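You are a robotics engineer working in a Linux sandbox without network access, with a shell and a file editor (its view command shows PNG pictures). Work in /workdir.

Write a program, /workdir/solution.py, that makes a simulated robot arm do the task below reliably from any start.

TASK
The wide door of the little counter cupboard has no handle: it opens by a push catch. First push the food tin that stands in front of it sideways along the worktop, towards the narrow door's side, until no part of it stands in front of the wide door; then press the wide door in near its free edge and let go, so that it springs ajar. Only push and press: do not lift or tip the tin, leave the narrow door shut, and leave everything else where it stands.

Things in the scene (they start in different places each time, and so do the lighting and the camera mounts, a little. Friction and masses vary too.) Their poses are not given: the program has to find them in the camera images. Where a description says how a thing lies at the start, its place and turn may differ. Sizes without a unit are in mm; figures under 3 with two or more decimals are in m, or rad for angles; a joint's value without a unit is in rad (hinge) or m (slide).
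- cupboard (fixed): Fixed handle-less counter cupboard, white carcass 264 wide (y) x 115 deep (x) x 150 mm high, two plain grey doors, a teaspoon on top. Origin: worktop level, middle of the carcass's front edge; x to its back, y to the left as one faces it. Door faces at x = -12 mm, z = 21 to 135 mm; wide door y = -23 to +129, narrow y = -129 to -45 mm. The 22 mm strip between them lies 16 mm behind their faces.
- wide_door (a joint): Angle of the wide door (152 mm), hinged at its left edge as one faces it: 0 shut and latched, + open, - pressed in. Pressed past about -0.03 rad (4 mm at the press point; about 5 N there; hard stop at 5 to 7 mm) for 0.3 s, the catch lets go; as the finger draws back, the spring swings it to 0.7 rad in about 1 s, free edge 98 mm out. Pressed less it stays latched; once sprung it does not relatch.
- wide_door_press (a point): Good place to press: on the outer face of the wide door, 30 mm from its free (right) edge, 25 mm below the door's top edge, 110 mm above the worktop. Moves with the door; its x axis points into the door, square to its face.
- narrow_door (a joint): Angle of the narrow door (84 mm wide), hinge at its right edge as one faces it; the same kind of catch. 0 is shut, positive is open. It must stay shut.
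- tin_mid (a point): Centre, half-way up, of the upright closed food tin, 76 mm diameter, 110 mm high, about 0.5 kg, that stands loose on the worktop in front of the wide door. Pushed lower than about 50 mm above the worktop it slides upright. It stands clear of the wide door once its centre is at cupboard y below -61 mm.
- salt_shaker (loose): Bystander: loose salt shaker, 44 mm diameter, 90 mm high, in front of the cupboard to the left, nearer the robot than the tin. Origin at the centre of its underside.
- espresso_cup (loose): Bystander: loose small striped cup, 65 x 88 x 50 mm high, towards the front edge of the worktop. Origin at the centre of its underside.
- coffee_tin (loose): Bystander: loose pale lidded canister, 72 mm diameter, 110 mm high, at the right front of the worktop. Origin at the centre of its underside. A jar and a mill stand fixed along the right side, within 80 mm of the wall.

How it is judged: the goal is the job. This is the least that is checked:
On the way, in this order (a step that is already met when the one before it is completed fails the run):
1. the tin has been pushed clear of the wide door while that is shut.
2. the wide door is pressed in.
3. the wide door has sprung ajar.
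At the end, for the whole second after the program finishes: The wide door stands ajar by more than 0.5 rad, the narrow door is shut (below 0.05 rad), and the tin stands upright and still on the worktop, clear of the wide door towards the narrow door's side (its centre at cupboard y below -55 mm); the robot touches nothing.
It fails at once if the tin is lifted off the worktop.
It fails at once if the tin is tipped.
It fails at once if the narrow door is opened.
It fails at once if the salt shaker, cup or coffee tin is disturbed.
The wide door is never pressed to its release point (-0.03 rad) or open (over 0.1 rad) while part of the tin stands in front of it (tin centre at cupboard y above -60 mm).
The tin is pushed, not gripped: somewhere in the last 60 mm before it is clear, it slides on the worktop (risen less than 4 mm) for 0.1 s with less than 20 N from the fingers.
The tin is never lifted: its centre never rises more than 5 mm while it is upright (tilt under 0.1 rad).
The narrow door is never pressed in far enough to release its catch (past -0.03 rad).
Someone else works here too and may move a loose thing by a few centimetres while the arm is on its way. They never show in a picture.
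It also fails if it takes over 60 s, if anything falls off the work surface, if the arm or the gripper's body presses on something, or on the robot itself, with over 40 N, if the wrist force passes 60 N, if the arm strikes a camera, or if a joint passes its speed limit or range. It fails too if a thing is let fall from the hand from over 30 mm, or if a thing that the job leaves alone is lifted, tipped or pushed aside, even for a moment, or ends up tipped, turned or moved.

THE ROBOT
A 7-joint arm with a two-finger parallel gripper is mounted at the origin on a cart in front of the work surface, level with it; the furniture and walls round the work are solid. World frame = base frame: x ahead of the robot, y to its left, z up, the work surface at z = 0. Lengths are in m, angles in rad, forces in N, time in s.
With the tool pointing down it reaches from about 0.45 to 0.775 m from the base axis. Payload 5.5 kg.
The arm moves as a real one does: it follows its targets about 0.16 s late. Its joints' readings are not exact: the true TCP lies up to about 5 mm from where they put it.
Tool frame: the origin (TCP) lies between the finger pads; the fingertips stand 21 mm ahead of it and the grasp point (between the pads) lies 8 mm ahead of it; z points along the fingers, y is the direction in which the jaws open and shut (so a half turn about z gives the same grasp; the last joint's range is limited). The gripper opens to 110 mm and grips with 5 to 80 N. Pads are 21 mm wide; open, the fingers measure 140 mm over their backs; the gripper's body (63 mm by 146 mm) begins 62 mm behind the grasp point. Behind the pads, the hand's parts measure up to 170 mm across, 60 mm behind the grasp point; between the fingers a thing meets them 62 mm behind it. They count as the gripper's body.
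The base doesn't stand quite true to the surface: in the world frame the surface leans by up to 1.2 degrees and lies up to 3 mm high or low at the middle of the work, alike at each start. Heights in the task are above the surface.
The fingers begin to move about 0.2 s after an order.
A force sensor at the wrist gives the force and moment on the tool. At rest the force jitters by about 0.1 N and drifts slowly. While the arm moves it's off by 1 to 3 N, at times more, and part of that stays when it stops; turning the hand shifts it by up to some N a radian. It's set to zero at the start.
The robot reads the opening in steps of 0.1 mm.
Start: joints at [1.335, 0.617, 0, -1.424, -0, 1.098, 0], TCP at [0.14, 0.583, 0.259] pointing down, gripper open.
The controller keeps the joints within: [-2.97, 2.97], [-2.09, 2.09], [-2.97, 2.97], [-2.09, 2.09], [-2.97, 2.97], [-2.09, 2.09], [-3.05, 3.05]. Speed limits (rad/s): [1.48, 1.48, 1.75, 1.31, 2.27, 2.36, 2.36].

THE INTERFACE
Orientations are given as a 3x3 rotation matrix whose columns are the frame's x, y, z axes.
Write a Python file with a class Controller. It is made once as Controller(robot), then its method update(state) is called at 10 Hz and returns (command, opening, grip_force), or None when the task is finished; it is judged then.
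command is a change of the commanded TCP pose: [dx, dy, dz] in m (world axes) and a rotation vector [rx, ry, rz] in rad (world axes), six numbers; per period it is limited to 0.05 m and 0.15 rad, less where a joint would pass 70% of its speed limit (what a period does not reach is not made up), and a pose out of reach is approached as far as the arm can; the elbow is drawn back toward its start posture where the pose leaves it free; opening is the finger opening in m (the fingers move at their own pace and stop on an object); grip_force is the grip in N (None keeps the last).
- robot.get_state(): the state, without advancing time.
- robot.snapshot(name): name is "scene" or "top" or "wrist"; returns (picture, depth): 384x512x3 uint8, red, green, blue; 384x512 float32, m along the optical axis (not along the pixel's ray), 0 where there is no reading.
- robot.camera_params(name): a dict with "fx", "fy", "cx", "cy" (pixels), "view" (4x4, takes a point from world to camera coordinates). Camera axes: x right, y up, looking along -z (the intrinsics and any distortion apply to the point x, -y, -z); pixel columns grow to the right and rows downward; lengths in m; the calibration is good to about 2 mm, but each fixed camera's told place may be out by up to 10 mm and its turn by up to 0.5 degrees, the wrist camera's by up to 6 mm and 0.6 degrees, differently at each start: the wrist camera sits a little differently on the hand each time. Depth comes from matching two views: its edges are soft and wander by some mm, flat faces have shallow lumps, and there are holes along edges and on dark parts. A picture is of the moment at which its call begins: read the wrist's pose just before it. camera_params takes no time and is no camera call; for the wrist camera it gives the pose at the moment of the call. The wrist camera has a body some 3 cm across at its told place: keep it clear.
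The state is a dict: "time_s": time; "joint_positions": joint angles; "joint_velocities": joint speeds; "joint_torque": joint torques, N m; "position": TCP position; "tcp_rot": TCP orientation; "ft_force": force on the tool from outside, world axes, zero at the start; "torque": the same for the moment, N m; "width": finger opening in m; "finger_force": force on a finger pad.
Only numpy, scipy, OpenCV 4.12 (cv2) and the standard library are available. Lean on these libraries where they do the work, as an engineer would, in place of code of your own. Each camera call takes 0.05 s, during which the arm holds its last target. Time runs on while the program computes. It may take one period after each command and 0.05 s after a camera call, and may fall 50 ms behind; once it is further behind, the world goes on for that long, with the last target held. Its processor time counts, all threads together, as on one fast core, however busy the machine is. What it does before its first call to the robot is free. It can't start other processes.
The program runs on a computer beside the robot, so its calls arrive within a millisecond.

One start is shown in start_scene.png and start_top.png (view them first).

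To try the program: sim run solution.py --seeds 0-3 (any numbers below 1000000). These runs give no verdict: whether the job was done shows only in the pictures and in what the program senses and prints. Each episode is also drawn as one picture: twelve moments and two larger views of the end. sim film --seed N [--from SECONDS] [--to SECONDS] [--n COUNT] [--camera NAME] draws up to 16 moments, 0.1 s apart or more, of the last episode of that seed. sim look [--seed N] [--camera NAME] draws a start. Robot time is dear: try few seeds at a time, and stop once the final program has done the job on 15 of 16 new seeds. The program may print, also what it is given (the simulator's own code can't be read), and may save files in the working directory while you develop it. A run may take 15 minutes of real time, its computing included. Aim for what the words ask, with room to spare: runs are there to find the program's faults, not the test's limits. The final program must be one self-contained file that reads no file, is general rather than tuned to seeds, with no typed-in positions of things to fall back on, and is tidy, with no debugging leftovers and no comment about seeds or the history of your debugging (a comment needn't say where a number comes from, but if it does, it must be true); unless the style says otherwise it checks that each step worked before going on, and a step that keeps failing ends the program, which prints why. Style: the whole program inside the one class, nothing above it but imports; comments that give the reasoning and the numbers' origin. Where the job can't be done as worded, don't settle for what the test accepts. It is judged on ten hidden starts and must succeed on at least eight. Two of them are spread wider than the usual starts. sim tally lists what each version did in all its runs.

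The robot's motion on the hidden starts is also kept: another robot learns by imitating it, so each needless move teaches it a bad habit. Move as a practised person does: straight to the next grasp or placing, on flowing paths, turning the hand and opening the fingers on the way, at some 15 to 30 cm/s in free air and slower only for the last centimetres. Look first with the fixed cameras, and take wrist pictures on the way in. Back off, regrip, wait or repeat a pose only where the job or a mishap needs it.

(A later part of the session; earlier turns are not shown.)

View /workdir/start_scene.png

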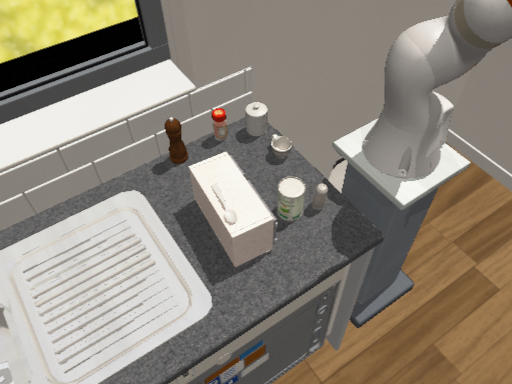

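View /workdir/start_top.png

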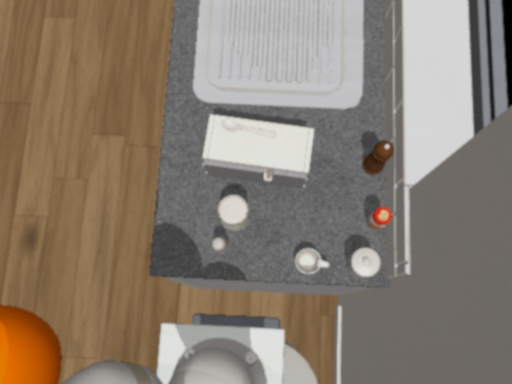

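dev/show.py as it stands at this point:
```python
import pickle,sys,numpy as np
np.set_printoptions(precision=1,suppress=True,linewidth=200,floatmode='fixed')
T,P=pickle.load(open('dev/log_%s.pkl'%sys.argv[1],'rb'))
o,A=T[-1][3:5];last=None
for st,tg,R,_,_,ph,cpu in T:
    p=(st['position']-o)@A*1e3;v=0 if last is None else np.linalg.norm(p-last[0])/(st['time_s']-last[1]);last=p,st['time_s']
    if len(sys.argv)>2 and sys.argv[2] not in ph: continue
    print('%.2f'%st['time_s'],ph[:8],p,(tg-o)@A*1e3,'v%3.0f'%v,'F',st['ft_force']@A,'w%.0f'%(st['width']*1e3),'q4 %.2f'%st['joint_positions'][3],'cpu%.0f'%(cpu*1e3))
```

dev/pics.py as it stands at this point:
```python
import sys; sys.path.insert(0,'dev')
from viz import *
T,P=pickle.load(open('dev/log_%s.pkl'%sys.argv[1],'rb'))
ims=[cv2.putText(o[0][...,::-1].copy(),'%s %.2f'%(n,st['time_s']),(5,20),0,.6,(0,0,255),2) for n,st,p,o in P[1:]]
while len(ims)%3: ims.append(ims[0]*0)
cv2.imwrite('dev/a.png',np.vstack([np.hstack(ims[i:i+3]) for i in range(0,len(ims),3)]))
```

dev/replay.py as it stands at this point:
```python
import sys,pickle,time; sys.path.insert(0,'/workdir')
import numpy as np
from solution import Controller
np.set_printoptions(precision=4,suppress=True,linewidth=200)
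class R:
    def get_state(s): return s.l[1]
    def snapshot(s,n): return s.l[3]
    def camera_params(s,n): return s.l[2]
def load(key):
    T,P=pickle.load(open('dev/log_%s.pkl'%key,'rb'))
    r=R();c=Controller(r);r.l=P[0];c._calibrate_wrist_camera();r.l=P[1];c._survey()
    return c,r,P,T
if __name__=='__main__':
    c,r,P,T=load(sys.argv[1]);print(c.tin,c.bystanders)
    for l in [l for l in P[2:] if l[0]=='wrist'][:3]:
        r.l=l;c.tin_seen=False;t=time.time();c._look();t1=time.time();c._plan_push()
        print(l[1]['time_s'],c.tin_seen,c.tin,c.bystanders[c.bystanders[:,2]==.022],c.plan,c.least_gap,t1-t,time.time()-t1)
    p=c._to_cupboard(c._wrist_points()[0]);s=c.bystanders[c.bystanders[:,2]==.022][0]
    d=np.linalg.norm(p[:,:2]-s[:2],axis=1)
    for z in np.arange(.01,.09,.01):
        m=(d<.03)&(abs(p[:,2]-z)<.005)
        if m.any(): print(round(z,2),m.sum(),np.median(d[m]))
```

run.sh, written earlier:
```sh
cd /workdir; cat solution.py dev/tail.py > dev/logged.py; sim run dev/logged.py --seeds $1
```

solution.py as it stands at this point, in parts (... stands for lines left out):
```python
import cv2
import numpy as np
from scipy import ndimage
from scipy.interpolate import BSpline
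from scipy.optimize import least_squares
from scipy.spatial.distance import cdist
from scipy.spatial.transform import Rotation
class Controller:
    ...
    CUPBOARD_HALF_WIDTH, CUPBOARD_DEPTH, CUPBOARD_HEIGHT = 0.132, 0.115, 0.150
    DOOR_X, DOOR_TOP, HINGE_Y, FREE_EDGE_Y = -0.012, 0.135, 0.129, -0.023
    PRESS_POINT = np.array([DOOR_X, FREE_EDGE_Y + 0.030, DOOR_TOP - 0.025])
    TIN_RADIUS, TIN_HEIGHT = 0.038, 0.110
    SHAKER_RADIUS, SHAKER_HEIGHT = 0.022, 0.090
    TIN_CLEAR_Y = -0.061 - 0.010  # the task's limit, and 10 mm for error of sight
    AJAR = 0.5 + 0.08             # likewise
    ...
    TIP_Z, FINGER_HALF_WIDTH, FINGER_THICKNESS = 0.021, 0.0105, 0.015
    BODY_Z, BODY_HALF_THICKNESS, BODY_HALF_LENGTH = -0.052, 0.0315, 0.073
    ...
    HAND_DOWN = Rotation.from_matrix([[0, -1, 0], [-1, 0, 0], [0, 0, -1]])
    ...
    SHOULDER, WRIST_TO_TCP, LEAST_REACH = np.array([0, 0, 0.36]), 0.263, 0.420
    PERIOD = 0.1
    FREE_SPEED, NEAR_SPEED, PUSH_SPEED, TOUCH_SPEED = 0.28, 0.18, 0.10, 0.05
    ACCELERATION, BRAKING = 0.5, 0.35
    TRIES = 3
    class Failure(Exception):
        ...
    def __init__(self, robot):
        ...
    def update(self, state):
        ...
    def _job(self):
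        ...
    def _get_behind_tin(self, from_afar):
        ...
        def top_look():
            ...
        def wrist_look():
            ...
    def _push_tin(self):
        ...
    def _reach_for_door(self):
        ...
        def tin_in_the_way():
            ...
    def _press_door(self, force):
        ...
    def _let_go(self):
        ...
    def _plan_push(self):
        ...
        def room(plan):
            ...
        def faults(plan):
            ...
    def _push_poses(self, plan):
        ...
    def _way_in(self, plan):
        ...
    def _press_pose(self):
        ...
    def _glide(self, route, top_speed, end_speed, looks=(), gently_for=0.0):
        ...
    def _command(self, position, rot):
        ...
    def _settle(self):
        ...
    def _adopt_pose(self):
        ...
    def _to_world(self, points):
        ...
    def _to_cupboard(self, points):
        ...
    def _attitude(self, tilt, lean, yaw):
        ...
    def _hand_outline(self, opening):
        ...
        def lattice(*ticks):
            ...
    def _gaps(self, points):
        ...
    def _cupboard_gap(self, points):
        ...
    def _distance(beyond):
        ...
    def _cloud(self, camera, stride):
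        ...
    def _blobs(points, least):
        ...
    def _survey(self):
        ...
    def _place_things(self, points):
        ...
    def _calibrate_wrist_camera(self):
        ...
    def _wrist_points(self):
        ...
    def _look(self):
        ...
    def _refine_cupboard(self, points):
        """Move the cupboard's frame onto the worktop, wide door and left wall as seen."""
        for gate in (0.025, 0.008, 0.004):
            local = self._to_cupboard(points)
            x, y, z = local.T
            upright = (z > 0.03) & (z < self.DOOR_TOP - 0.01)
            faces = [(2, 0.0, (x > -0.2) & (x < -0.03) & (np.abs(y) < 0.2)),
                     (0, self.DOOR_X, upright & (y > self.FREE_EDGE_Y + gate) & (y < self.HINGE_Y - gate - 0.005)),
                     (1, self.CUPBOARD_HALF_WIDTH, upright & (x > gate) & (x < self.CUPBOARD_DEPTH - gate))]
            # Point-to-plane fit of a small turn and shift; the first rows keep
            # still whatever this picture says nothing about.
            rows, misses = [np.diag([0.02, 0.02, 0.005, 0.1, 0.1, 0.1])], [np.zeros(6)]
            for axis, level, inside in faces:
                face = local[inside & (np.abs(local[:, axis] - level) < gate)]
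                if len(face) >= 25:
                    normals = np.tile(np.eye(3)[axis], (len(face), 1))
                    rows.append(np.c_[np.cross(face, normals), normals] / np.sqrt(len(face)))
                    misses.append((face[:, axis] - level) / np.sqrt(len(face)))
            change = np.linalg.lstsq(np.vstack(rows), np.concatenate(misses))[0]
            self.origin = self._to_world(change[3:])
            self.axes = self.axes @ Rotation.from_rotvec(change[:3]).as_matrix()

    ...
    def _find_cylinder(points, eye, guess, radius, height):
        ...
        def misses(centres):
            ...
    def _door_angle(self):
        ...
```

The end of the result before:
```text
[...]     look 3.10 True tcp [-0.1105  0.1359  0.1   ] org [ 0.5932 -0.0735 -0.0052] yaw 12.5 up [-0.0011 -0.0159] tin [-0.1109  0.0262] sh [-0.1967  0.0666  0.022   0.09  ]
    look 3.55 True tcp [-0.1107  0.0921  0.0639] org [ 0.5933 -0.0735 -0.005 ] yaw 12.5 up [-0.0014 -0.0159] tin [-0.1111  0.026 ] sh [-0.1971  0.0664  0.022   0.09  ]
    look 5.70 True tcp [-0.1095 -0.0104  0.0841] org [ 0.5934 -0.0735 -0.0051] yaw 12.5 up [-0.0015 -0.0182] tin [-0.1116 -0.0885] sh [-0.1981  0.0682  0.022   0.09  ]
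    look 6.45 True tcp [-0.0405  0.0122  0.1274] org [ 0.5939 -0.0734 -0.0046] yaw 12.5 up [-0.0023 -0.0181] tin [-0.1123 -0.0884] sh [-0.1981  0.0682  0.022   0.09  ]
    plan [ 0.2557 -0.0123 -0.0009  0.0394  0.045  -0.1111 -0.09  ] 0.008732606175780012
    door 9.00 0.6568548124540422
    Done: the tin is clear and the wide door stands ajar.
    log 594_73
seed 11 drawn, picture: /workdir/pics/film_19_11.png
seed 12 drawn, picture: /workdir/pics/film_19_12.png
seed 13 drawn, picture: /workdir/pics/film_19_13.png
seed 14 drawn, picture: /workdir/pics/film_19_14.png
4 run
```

```bash
cd /workdir; python3 dev/show.py 603_-30 | tail -n +18; python3 dev/pics.py 603_-30; cat > dev/fl.py <<'E'
import sys; sys.path.insert(0,'dev')
from replay import *
c,r,P,T=load('603_-30')
c.origin,c.axes=T[-1][3:5]
for l in P[3:6]:
    r.l=l;p=c._to_cupboard(c._wrist_points()[0]);p=p[(p[:,0]>-.2)&(p[:,0]<-.03)&(abs(p[:,2])<.025)]
    print([(round(float(y),2),int(m.sum()),round(float(np.median(p[m,2]))*1e3,1),round(float(np.std(p[m,2]))*1e3,1)) for y in np.arange(0,.24,.02) if (m:=abs(p[:,1]-y)<.01).any()])
E
python3 dev/fl.py
```

View /workdir/dev/a.png

```text
1.80 _get_beh [-212.1  313.4  255.2] [-155.0  271.6  243.3] v280 F [-0.3  0.4  0.4] w39 q4 -1.43 cpu1
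1.90 _get_beh [-189.2  297.8  251.4] [-135.4  253.8  234.1] v280 F [-0.1 -0.6  0.8] w39 q4 -1.41 cpu0
2.00 _get_beh [-167.2  281.5  246.1] [-120.0  235.3  220.1] v279 F [ 1.3 -0.6 -0.0] w39 q4 -1.40 cpu0
2.10 _get_beh [-146.9  264.2  238.1] [-108.2  215.9  199.6] v279 F [1.1 0.5 1.5] w39 q4 -1.39 cpu54
2.25 _get_beh [-125.0  240.7  222.9] [-107.4  201.2  175.8] v237 F [0.8 0.2 1.7] w39 q4 -1.39 cpu0
2.35 _get_beh [-114.8  225.7  208.1] [-107.7  188.6  150.8] v234 F [1.6 0.5 1.0] w39 q4 -1.39 cpu0
2.45 _get_beh [-109.4  210.5  187.5] [-108.0  177.0  126.6] v262 F [1.0 0.1 1.0] w39 q4 -1.41 cpu0
2.55 _get_beh [-107.7  196.7  164.1] [-111.5  161.4   96.1] v272 F [-0.1  0.6  0.4] w39 q4 -1.44 cpu47
2.70 _get_beh [-107.9  180.4  132.9] [-112.3  150.0   79.0] v234 F [1.0 1.5 1.7] w39 q4 -1.48 cpu0
2.80 _get_beh [-109.5  169.1  110.8] [-113.2  137.9   68.0] v249 F [ 0.1  1.1 -0.6] w39 q4 -1.50 cpu0
2.90 _get_beh [-111.1  156.9   90.7] [-114.6  126.7   62.6] v236 F [-0.5  0.8 -1.2] w36 q4 -1.52 cpu51
3.05 _get_beh [-112.8  141.4   72.5] [-115.3  117.5   61.0] v160 F [-0.1  0.7 -0.7] w35 q4 -1.55 cpu0
3.15 _get_beh [-113.8  132.3   66.4] [-115.6  113.2   61.0] v110 F [-0.8  0.9 -0.1] w35 q4 -1.56 cpu0
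3.25 _push_ti [-114.7  123.2   62.9] [-115.7  108.2   61.1] v 97 F [ 0.5 -0.2  0.0] w35 q4 -1.58 cpu49
3.40 _push_ti [-115.4  114.9   61.3] [-115.9  103.2   61.2] v 56 F [ 0.3  0.7 -0.3] w35 q4 -1.59 cpu0
3.50 _push_ti [-115.6  110.7   61.1] [-116.0   98.2   61.4] v 42 F [-0.3  0.9  0.0] w35 q4 -1.60 cpu0
3.60 _push_ti [-115.7  105.9   61.2] [-116.2   93.2   61.5] v 48 F [ 0.4  0.8 -0.1] w38 q4 -1.61 cpu0
3.70 _push_ti [-115.9  101.1   61.3] [-116.5   83.2   61.8] v 49 F [-0.7  1.8 -0.6] w39 q4 -1.62 cpu0
3.80 _push_ti [-116.0   95.7   61.4] [-116.8   73.2   62.1] v 53 F [ 0.3  2.5 -0.4] w39 q4 -1.63 cpu1
3.90 _push_ti [-116.3   88.0   61.6] [-117.1   63.2   62.3] v 78 F [ 0.2  1.9 -0.8] w39 q4 -1.64 cpu1
4.00 _push_ti [-116.5   78.6   61.9] [-117.4   53.3   62.6] v 93 F [ 0.5  1.2 -1.0] w39 q4 -1.66 cpu1
4.10 _push_ti [-116.8   68.9   62.2] [-117.7   43.3   62.9] v 98 F [ 0.2  1.4 -1.4] w39 q4 -1.68 cpu0
4.20 _push_ti [-117.1   58.9   62.4] [-118.0   33.3   63.2] v 99 F [-0.1  1.9 -1.8] w39 q4 -1.69 cpu0
4.30 _push_ti [-117.3   49.0   62.7] [-118.3   23.3   63.5] v100 F [ 0.3  1.2 -1.3] w39 q4 -1.71 cpu0
4.40 _push_ti [-117.6   39.0   63.0] [-118.6   13.3   63.7] v100 F [ 0.4  1.2 -1.3] w39 q4 -1.72 cpu0
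4.50 _push_ti [-117.9   28.9   63.2] [-118.9    3.3   64.0] v100 F [ 0.3  1.3 -1.2] w39 q4 -1.74 cpu0
4.60 _push_ti [-118.3   19.0   63.5] [-119.2   -6.7   64.3] v 99 F [ 0.1  1.1 -1.1] w39 q4 -1.75 cpu1
4.70 _push_ti [-118.5    9.0   63.8] [-119.4  -16.7   64.6] v100 F [-0.0  1.3 -1.3] w39 q4 -1.77 cpu0
4.80 _push_ti [-118.9   -1.0   64.1] [-119.7  -26.7   64.8] v100 F [-0.1  1.5 -1.2] w39 q4 -1.78 cpu0
4.90 _push_ti [-119.1  -11.0   64.4] [-120.0  -34.6   65.1] v100 F [ 0.4  1.3 -1.6] w39 q4 -1.79 cpu0
5.00 _push_ti [-119.5  -20.8   64.6] [-120.1  -39.1   65.2] v 98 F [-0.1  1.1 -1.1] w39 q4 -1.80 cpu0
5.10 _push_ti [-119.7  -29.4   64.9] [-120.1  -39.7   65.2] v 86 F [ 0.3  0.2 -1.2] w39 q4 -1.81 cpu0
5.20 _reach_f [-119.9  -35.4   65.1] [-120.1  -34.9   66.6] v 60 F [ 0.3  0.8 -1.1] w39 q4 -1.82 cpu0
5.30 _reach_f [-120.0  -37.8   65.3] [-120.1  -25.7   70.4] v 25 F [ 0.2  0.3 -1.2] w39 q4 -1.82 cpu0
5.40 _reach_f [-120.1  -35.9   66.3] [-119.7  -13.1   78.5] v 22 F [ 0.1 -1.0 -0.4] w39 q4 -1.82 cpu0
5.50 _reach_f [-120.0  -29.4   69.1] [-118.2   -1.0   91.6] v 71 F [ 0.1 -0.4 -0.5] w39 q4 -1.82 cpu1
5.60 _reach_f [-119.6  -19.3   75.4] [-114.0    7.4  106.9] v119 F [ 0.2  0.5 -0.9] w39 q4 -1.82 cpu0
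5.70 _reach_f [-118.4   -8.0   85.6] [-104.0    9.8  119.1] v153 F [-0.1  0.9 -1.2] w39 q4 -1.82 cpu20
5.85 _reach_f [-114.1    4.3  102.6] [-87.6  12.0 125.7] v143 F [-0.8  2.2 -0.1] w39 q4 -1.83 cpu0
5.95 _reach_f [-107.3    7.9  112.5] [-70.0  12.7 127.6] v125 F [-1.5  0.6  1.4] w39 q4 -1.83 cpu0
6.05 _reach_f [-94.7  10.4 120.5] [-55.9  12.8 128.0] v151 F [-0.6  0.4  1.7] w13 q4 -1.81 cpu0
6.15 _reach_f [-79.3  12.0 125.0] [-45.2  12.8 128.1] v161 F [0.5 0.8 0.5] w2 q4 -1.79 cpu1
6.25 _reach_f [-64.6  12.7 127.0] [-38.0  12.8 128.1] v149 F [0.6 0.6 0.5] w0 q4 -1.75 cpu0
6.35 _reach_f [-52.4  12.8 127.7] [-34.9  12.8 128.1] v123 F [ 0.7  0.4 -0.1] w0 q4 -1.72 cpu0
6.45 _press_d [-43.4  12.9 128.0] [-33.5  12.8 128.1] v 90 F [1.1 0.3 0.0] w0 q4 -1.69 cpu19
6.60 _press_d [-36.6  12.8 128.1] [-32.2  12.8 128.1] v 46 F [ 0.3  0.4 -0.4] w0 q4 -1.67 cpu0
6.70 _press_d [-34.5  12.8 128.1] [-30.8  12.8 128.1] v 20 F [-0.0  0.4 -0.4] w0 q4 -1.67 cpu0
6.80 _press_d [-33.0  12.8 128.1] [-29.5  12.8 128.1] v 16 F [-0.1  0.4 -0.3] w0 q4 -1.66 cpu0
6.90 _press_d [-31.6  12.8 128.1] [-28.1  12.8 128.1] v 14 F [-0.4  0.2 -0.2] w0 q4 -1.66 cpu0
7.00 _press_d [-30.2  12.8 128.1] [-26.8  12.8 128.1] v 13 F [ 0.1  0.3 -0.1] w0 q4 -1.65 cpu0
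7.10 _press_d [-29.0  12.8 128.1] [-25.8  12.8 128.1] v 12 F [-2.9  0.7  0.8] w0 q4 -1.65 cpu0
7.20 _press_d [-27.7  12.8 128.1] [-24.9  12.8 128.1] v 13 F [-2.6  0.8  0.8] w0 q4 -1.64 cpu0
7.30 _press_d [-26.6  12.8 128.1] [-23.9  12.8 128.1] v 12 F [-2.3  1.0  0.7] w0 q4 -1.64 cpu0
7.40 _press_d [-25.5  12.8 128.1] [-22.8  12.8 128.1] v 10 F [-1.9  1.0  0.5] w0 q4 -1.64 cpu0
7.50 _press_d [-24.5  12.8 128.1] [-21.8  12.8 128.1] v 10 F [-2.5  1.4  0.6] w0 q4 -1.63 cpu0
7.60 _press_d [-24.0  12.9 127.9] [-22.5  12.8 128.1] v  5 F [-14.2   3.3   8.3] w0 q4 -1.63 cpu0
7.70 _press_d [-23.3  12.9 127.9] [-23.5  12.8 128.1] v  8 F [-15.1   3.8   8.4] w0 q4 -1.63 cpu0
7.80 _press_d [-23.3  12.9 127.9] [-24.3  12.8 128.1] v  0 F [-15.0   3.8   8.7] w0 q4 -1.63 cpu0
7.90 _press_d [-23.8  13.0 128.0] [-24.7  12.8 128.1] v  5 F [-11.7   3.7   6.2] w0 q4 -1.63 cpu0
8.00 _let_go [-24.4  12.9 128.0] [-29.7  12.8 128.3] v  6 F [-9.3  3.0  4.5] w0 q4 -1.63 cpu0
8.10 _let_go [-25.2  12.9 128.0] [-39.6  12.8 129.7] v  8 F [-5.9  2.2  2.7] w0 q4 -1.64 cpu0
8.20 _let_go [-28.5  12.9 128.2] [-53.6  12.7 134.9] v 33 F [-2.7  1.3 -2.0] w0 q4 -1.65 cpu0
8.30 _let_go [-35.9  12.8 129.3] [-68.0  12.7 145.6] v 75 F [-1.5  1.6 -3.6] w0 q4 -1.67 cpu0
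8.40 _let_go [-47.1  12.8 133.2] [-77.8  12.7 157.9] v118 F [-1.3  1.4 -2.7] w0 q4 -1.70 cpu0
8.50 _let_go [-60.0  12.8 141.2] [-83.8  12.7 168.6] v151 F [-2.3  1.3 -2.3] w0 q4 -1.74 cpu0
8.60 _let_go [-71.1  12.8 151.7] [-87.5  12.7 176.6] v153 F [-2.1  1.6 -1.8] w0 q4 -1.77 cpu0
8.70 _let_go [-79.0  12.8 162.4] [-89.4  12.7 181.5] v133 F [-0.5  0.2  0.4] w0 q4 -1.80 cpu0
8.80 _let_go [-84.2  12.8 171.3] [-89.9  12.7 182.8] v104 F [-1.0  0.5  0.2] w0 q4 -1.81 cpu0
8.90 _let_go [-87.4  12.8 177.7] [-89.9  12.7 182.8] v 71 F [-0.6  0.2  0.8] w0 q4 -1.82 cpu0
9.00  [-89.0  12.7 180.9] [-89.9  12.7 182.8] v 36 F [-0.2  0.5  0.5] w0 q4 -1.82 cpu6
[(0.0, 4, -1.1, 0.5), (0.02, 2, -1.1, 0.3), (0.04, 15, -1.1, 0.5), (0.06, 40, -1.0, 5.3), (0.08, 239, 0.1, 8.5), (0.1, 373, -1.0, 3.9), (0.12, 373, -1.1, 0.6), (0.14, 437, -1.2, 1.6), (0.16, 492, -4.0, 6.8), (0.18, 52, -12.2, 6.3)]
[(0.0, 27, -0.7, 0.3), (0.02, 37, -1.0, 0.4), (0.04, 53, -0.8, 0.5), (0.06, 84, -0.9, 0.5), (0.08, 368, 3.6, 8.9), (0.1, 478, -0.8, 5.0), (0.12, 694, -0.9, 0.5), (0.14, 850, -1.0, 1.8), (0.16, 944, -4.0, 6.9), (0.18, 91, -12.0, 5.8)]
[(0.0, 55, -0.6, 0.4), (0.02, 87, -0.7, 0.4), (0.04, 119, -0.7, 0.4), (0.06, 167, -0.7, 0.5), (0.08, 532, 0.9, 8.4), (0.1, 996, -0.5, 5.7), (0.12, 1081, -0.6, 0.5), (0.14, 1374, -0.7, 2.1), (0.16, 1443, -3.2, 6.5), (0.18, 119, -12.4, 5.9)]
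```

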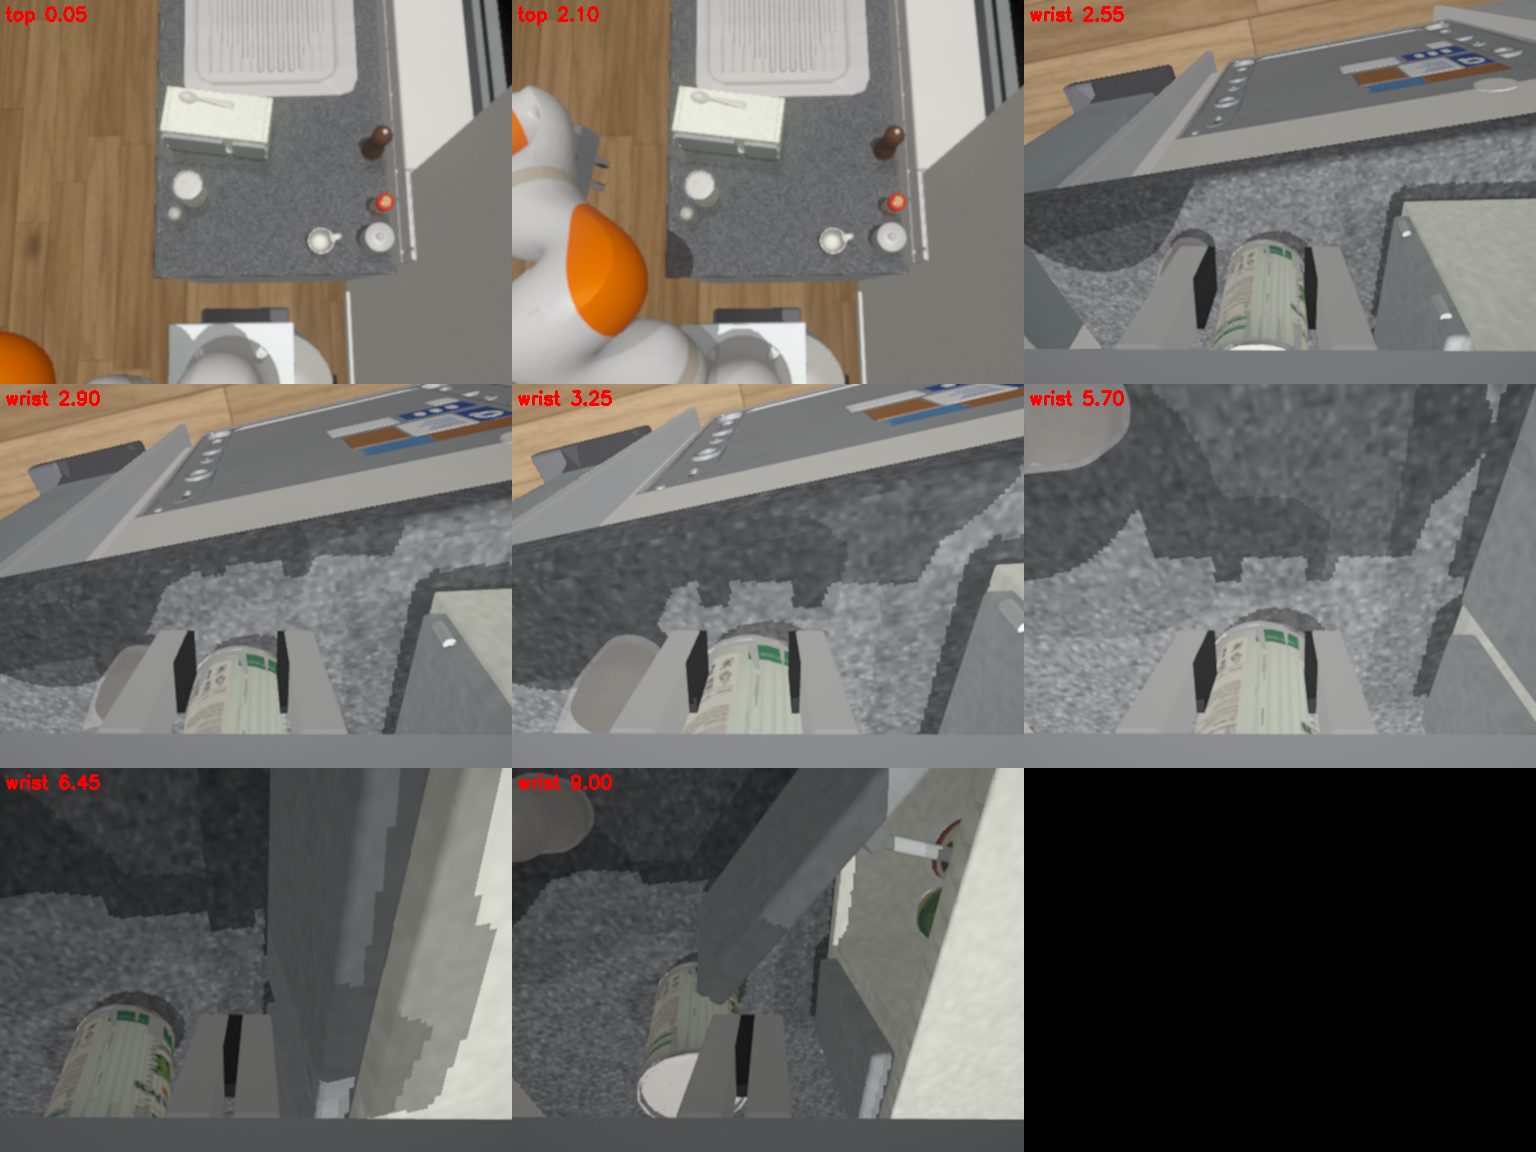

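```bash
cd /workdir; python3 - <<'E'
s=open('solution.py').read()
def rep(a,b):
    global s
    assert s.count(a)==1,a
    s=s.replace(a,b)
rep("for gate in (0.025, 0.008, 0.004):","for gate in (0.025, 0.012, 0.006, 0.004):")
rep('''                    normals = np.tile(np.eye(3)[axis], (len(face), 1))
                    rows.append(np.c_[np.cross(face, normals), normals] / np.sqrt(len(face)))
                    misses.append((face[:, axis] - level) / np.sqrt(len(face)))
''','''                    miss = face[:, axis] - level
                    # Strays, such as the counter's edge and the feet of things, count for little.
                    weights = 1 / (1 + ((miss - np.median(miss)) / (gate / 5)) ** 2)
                    weights /= np.linalg.norm(weights)
                    normals = np.tile(np.eye(3)[axis], (len(face), 1))
                    rows.append(np.c_[np.cross(face, normals), normals] * weights[:, None])
                    misses.append(miss * weights)
''')
open('solution.py','w').write(s)
E
cat > dev/rp2.py <<'E'
import sys,glob; sys.path.insert(0,'dev')
from replay import *
for f in sorted(glob.glob('dev/log_*.pkl')):
    c,r,P,T=load(f[8:-4]);print(f)
    for l in [l for l in P[2:] if l[0]=='wrist'][:3]:
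        r.l=l;c.tin_seen=False;t=time.time();c._look()
        print('  ',l[1]['time_s'],c.tin_seen,c.tin,c.origin,c.axes[:2,2],time.time()-t)
E
OMP_NUM_THREADS=1 python3 dev/rp2.py; sh dev/run.sh 20-25 | cut -c1-190
```

```text
dev/log_568_125.pkl
   2.5 True [-0.1079  0.0472] [ 0.5674 -0.1245 -0.0076] [ 0.0033 -0.0166] 0.018230915069580078
   2.85 True [-0.1073  0.0473] [ 0.5672 -0.1246 -0.0078] [ 0.004  -0.0189] 0.012801408767700195
   3.2 True [-0.1077  0.0479] [ 0.568  -0.1249 -0.0076] [ 0.0028 -0.0182] 0.016252756118774414
dev/log_578_125.pkl
   2.85 True [-0.1188  0.0488] [ 0.5785 -0.1244 -0.005 ] [-0.0126 -0.0138] 0.0159759521484375
   3.2 True [-0.119   0.0484] [ 0.5776 -0.1242 -0.0051] [-0.0126 -0.0143] 0.014582633972167969
   3.65 True [-0.1196  0.0491] [ 0.5776 -0.1242 -0.0051] [-0.0129 -0.0137] 0.015670061111450195
dev/log_594_73.pkl
   2.75 True [-0.1105  0.026 ] [ 0.5929 -0.0732 -0.0053] [-0.0016 -0.0176] 0.015546798706054688
   3.1 True [-0.1108  0.0261] [ 0.5932 -0.0734 -0.0055] [-0.0008 -0.0177] 0.016111135482788086
   3.55 True [-0.1112  0.026 ] [ 0.5933 -0.0734 -0.0053] [-0.0013 -0.018 ] 0.015920639038085938
dev/log_601_56.pkl
   2.85 True [-0.116   0.0068] [ 0.6002 -0.0554 -0.0057] [-0.0008 -0.0174] 0.014934062957763672
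   3.2 True [-0.1155  0.0069] [ 0.6005 -0.0555 -0.0056] [-0.001 -0.017] 0.015006065368652344
   3.55 True [-0.1163  0.0069] [ 0.6006 -0.0555 -0.0055] [-0.001  -0.0174] 0.015258312225341797
dev/log_603_-30.pkl
   2.55 True [-0.1205  0.0502] [ 0.6038  0.0319 -0.004 ] [-0.0122 -0.0191] 0.012868881225585938
   2.9 True [-0.1196  0.0493] [ 0.6025  0.0315 -0.0039] [-0.0106 -0.0184] 0.014679431915283203
   3.25 True [-0.1201  0.0494] [ 0.6024  0.0315 -0.0036] [-0.0104 -0.0186] 0.01469874382019043
seed 20: ran (10.35 s)
  peaks (forces smoothed over 0.04 s; joint_speed as a share of its limit): {'wrist_N': 20.39, 'joint_speed': 0.37}
  printed:
    survey org [ 0.572  -0.1551  0.0088] yaw 0.7 tin [-0.1104  0.0024] sh [-0.1935  0.0661  0.022   0.09  ] cam [-0.0001 -0.0004 -0.0056]
    look 3.05 True tcp [-0.1167  0.1388  0.1822] org [ 0.5799 -0.1455 -0.0061] yaw 1.1 up [-0.0014 -0.0104] tin [-0.1142 -0.0027] sh [-0.1944  0.0639  0.022   0.09  ]
    look 3.40 True tcp [-0.1139  0.1044  0.1037] org [ 0.5799 -0.1449 -0.0062] yaw 0.9 up [-0.0015 -0.0108] tin [-0.1137 -0.0031] sh [-0.1943  0.0632  0.022   0.09  ]
    look 3.85 True tcp [-0.1135  0.0633  0.0643] org [ 0.58   -0.1449 -0.0064] yaw 1.0 up [-0.0018 -0.0114] tin [-0.114  -0.0026] sh [-0.1943  0.0637  0.022   0.09  ]
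    look 5.70 True tcp [-0.112  -0.0107  0.0845] org [ 0.5798 -0.1449 -0.0068] yaw 1.0 up [-0.0021 -0.0112] tin [-0.1136 -0.0893] sh [-0.1948  0.0645  0.022   0.09  ]
    look 6.45 True tcp [-0.0412  0.0122  0.1273] org [ 0.5802 -0.1449 -0.0064] yaw 0.9 up [-0.0021 -0.0111] tin [-0.1144 -0.0896] sh [-0.1948  0.0645  0.022   0.09  ]
    plan [ 0.2557 -0.0123 -0.0009  0.0394  0.045  -0.114  -0.09  ] 0.008732609118060897
    door 9.00 0.6503686901495439
    Done: the tin is clear and the wide door stands ajar.
    log 580_145
seed 21: ran (10.85 s)
  peaks (forces smoothed over 0.04 s; joint_speed as a share of its limit): {'wrist_N': 17.46, 'joint_speed': 0.31}
  printed:
    survey org [ 0.6138 -0.1145  0.0099] yaw -14.3 tin [-0.1072  0.0534] sh [-0.1847  0.0692  0.022   0.09  ] cam [-0.0016 -0.0001 -0.0049]
    look 2.95 True tcp [-0.1054  0.2098  0.1841] org [ 0.6128 -0.1247 -0.0061] yaw -13.5 up [-0.0111 -0.0174] tin [-0.1114  0.0525] sh [-0.1858  0.067   0.022   0.09  ]
    look 3.30 True tcp [-0.1089  0.1633  0.1037] org [ 0.6121 -0.1248 -0.0061] yaw -13.5 up [-0.0092 -0.0178] tin [-0.1113  0.0526] sh [-0.1858  0.067   0.022   0.09  ]
    look 3.75 True tcp [-0.1106  0.118   0.0638] org [ 0.6111 -0.1245 -0.0058] yaw -13.8 up [-0.0112 -0.0182] tin [-0.1115  0.052 ] sh [-0.1886  0.0693  0.022   0.09  ]
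    look 6.20 True tcp [-0.1095 -0.0108  0.0836] org [ 0.6108 -0.1245 -0.0055] yaw -13.8 up [-0.011  -0.0176] tin [-0.1107 -0.09  ] sh [-0.1909  0.0714  0.022   0.09  ]
    look 6.95 True tcp [-0.0411  0.0123  0.1281] org [ 0.6116 -0.1247 -0.0058] yaw -13.8 up [-0.0111 -0.0171] tin [-0.1114 -0.0899] sh [-0.1909  0.0714  0.022   0.09  ]
    plan [ 0.2557 -0.0123 -0.0009  0.0394  0.045  -0.1116 -0.09  ] 0.008732604576805282
    door 9.50 0.6522821634847086
    Done: the tin is clear and the wide door stands ajar.
    log 612_125
seed 22: ran (10.45 s)
  peaks (forces smoothed over 0.04 s; joint_speed as a share of its limit): {'wrist_N': 19.74, 'joint_speed': 0.33}
  printed:
    survey org [ 0.5632 -0.0659  0.0043] yaw 5.1 tin [-0.1092  0.0553] sh [-0.1976  0.0655  0.022   0.09  ] cam [ 0.0023 -0.0009 -0.0023]
    look 2.65 True tcp [-0.1156  0.1899  0.1668] org [ 0.5713 -0.0578 -0.0056] yaw 5.8 up [-0.0051 -0.0201] tin [-0.114   0.0523] sh [-0.1986  0.0674  0.022   0.09  ]
    look 3.00 True tcp [-0.1137  0.1554  0.0943] org [ 0.5706 -0.0581 -0.0058] yaw 5.4 up [-0.0052 -0.0208] tin [-0.1142  0.0511] sh [-0.1986  0.0674  0.022   0.09  ]
    look 3.35 True tcp [-0.1134  0.1228  0.0651] org [ 0.5711 -0.0581 -0.0057] yaw 5.9 up [-0.0052 -0.0215] tin [-0.1144  0.052 ] sh [-0.2008  0.0666  0.022   0.09  ]
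    look 5.80 True tcp [-0.1115 -0.0109  0.0833] org [ 0.57   -0.0582 -0.0051] yaw 5.8 up [-0.0049 -0.0217] tin [-0.1138 -0.0899] sh [-0.2027  0.0682  0.022   0.09  ]
    look 6.55 True tcp [-0.0418  0.012   0.1276] org [ 0.5709 -0.0581 -0.0049] yaw 5.8 up [-0.0054 -0.0203] tin [-0.1135 -0.0902] sh [-0.2027  0.0682  0.022   0.09  ]
    plan [ 0.2557 -0.0123 -0.0009  0.0394  0.045  -0.1145 -0.09  ] 0.008732604575839083
    door 9.10 0.6506968934169752
    Done: the tin is clear and the wide door stands ajar.
    log 571_58
seed 23: ran (10.55 s)
  peaks (forces smoothed over 0.04 s; joint_speed as a share of its limit): {'wrist_N': 20.28, 'joint_speed': 0.35}
  printed:
    survey org [ 0.5376 -0.1528 -0.0014] yaw -13.0 tin [-0.106  0.047] sh [-0.1911  0.0701  0.022   0.09  ] cam [ 0.0013 -0.0007 -0.0084]
    look 2.85 True tcp [-0.1204  0.189   0.1821] org [ 0.543  -0.146  -0.0053] yaw -13.2 up [-0.0091 -0.0114] tin [-0.1107  0.0445] sh [-0.1889  0.0672  0.022   0.09  ]
    look 3.30 True tcp [-0.1179  0.1446  0.0915] org [ 0.5422 -0.1455 -0.0056] yaw -13.3 up [-0.0091 -0.012 ] tin [-0.1105  0.0441] sh [-0.1905  0.0638  0.022   0.09  ]
    look 3.65 True tcp [-0.1158  0.1125  0.0656] org [ 0.5423 -0.1455 -0.0056] yaw -13.2 up [-0.009  -0.0115] tin [-0.1106  0.0445] sh [-0.1926  0.0638  0.022   0.09  ]
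    look 6.00 True tcp [-0.0992 -0.0103  0.0856] org [ 0.5426 -0.1456 -0.0062] yaw -13.3 up [-0.009  -0.0116] tin [-0.0968 -0.0884] sh [-0.1939  0.0654  0.022   0.09  ]
    look 6.65 True tcp [-0.0439  0.0114  0.1279] org [ 0.5431 -0.1457 -0.0063] yaw -13.3 up [-0.0088 -0.0111] tin [-0.0963 -0.0886] sh [-0.1939  0.0654  0.022   0.09  ]
    plan [ 0.2168  0.0263  0.0753  0.0393  0.0453 -0.096  -0.0885] 0.008729608702369038
    door 9.20 0.644924263643783
    Done: the tin is clear and the wide door stands ajar.
    log 543_146
seed 24: ran (10.05 s)
  peaks (forces smoothed over 0.04 s; joint_speed as a share of its limit): {'wrist_N': 21.24, 'joint_speed': 0.29}
  printed:
    survey org [0.5646 0.007  0.0026] yaw 0.9 tin [-0.1071  0.0282] sh [-0.1887  0.0679  0.022   0.09  ] cam [-0.0043  0.0044 -0.0023]
    look 2.55 True tcp [-0.1202  0.1793  0.1638] org [ 0.5785 -0.0053 -0.0058] yaw 0.6 up [ 0.0003 -0.0197] tin [-0.1116  0.0277] sh [-0.1903  0.0688  0.022   0.09  ]
    look 2.90 True tcp [-0.1122  0.1338  0.0927] org [ 0.5785 -0.0057 -0.0058] yaw 0.6 up [-0.0006 -0.0211] tin [-0.1126  0.0275] sh [-0.1904  0.0693  0.022   0.09  ]
    look 3.25 True tcp [-0.1122  0.0975  0.0647] org [ 0.5785 -0.0057 -0.0055] yaw 0.5 up [-0.0003 -0.0204] tin [-0.1124  0.0271] sh [-0.1921  0.0693  0.022   0.09  ]
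    look 5.40 True tcp [-0.1104 -0.0108  0.0834] org [ 0.5781 -0.0057 -0.005 ] yaw 0.5 up [-0.0002 -0.0202] tin [-0.1122 -0.0888] sh [-0.1924  0.0697  0.022   0.09  ]
    look 6.15 True tcp [-0.0413  0.0124  0.1274] org [ 0.5789 -0.0057 -0.0047] yaw 0.7 up [ 0.0002 -0.0203] tin [-0.1129 -0.0885] sh [-0.1924  0.0697  0.022   0.09  ]
    plan [ 0.2557 -0.0123 -0.0009  0.0394  0.045  -0.1125 -0.09  ] 0.008732606093794233
    door 8.70 0.6474532247472753
    Done: the tin is clear and the wide door stands ajar.
    log 579_6
seed 25: ran (10.55 s)
  peaks (forces smoothed over 0.04 s; joint_speed as a share of its limit): {'wrist_N': 20.7, 'joint_speed': 0.35}
  printed:
    survey org [ 0.6024 -0.1788 -0.0087] yaw -4.0 tin [-0.1174  0.0084] sh [-0.1994  0.0655  0.022   0.09  ] cam [ 0.0027  0.0035 -0.0047]
    look 3.15 True tcp [-0.1301  0.1473  0.1656] org [ 0.6135 -0.1748 -0.0083] yaw -4.3 up [ 0.0024 -0.0231] tin [-0.1208  0.0049] sh [-0.1997  0.0631  0.022   0.09  ]
    look 3.50 True tcp [-0.1217  0.1132  0.1002] org [ 0.614  -0.1748 -0.0082] yaw -4.2 up [ 0.0023 -0.0222] tin [-0.1218  0.0046] sh [-0.1998  0.0629  0.022   0.09  ]
    look 3.95 True tcp [-0.1216  0.0705  0.064 ] org [ 0.6139 -0.1748 -0.0079] yaw -4.4 up [ 0.0013 -0.0222] tin [-0.122   0.0036] sh [-0.2001  0.0624  0.022   0.09  ]
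    look 6.00 True tcp [-0.1163 -0.0012  0.0968] org [ 0.6139 -0.1748 -0.0075] yaw -4.3 up [ 0.0012 -0.0226] tin [-0.1231 -0.0888] sh [-0.2011  0.0638  0.022   0.09  ]
    look 6.65 True tcp [-0.0436  0.0122  0.1271] org [ 0.6144 -0.1749 -0.0068] yaw -4.3 up [ 0.0006 -0.0222] tin [-0.1234 -0.0887] sh [-0.2011  0.0638  0.022   0.09  ]
    plan [ 0.2557 -0.0123 -0.0009  0.0394  0.045  -0.122  -0.09  ] 0.008732608333965254
    door 9.20 0.6510821783133514
    Done: the tin is clear and the wide door stands ajar.
    log 614_175
seed 20 drawn, picture: /workdir/pics/film_25_20.png
seed 21 drawn, picture: /workdir/pics/film_25_21.png
seed 22 drawn, picture: /workdir/pics/film_25_22.png
seed 23 drawn, picture: /workdir/pics/film_25_23.png
seed 24 drawn, picture: /workdir/pics/film_25_24.png
seed 25 drawn, picture: /workdir/pics/film_25_25.png
6 run
```

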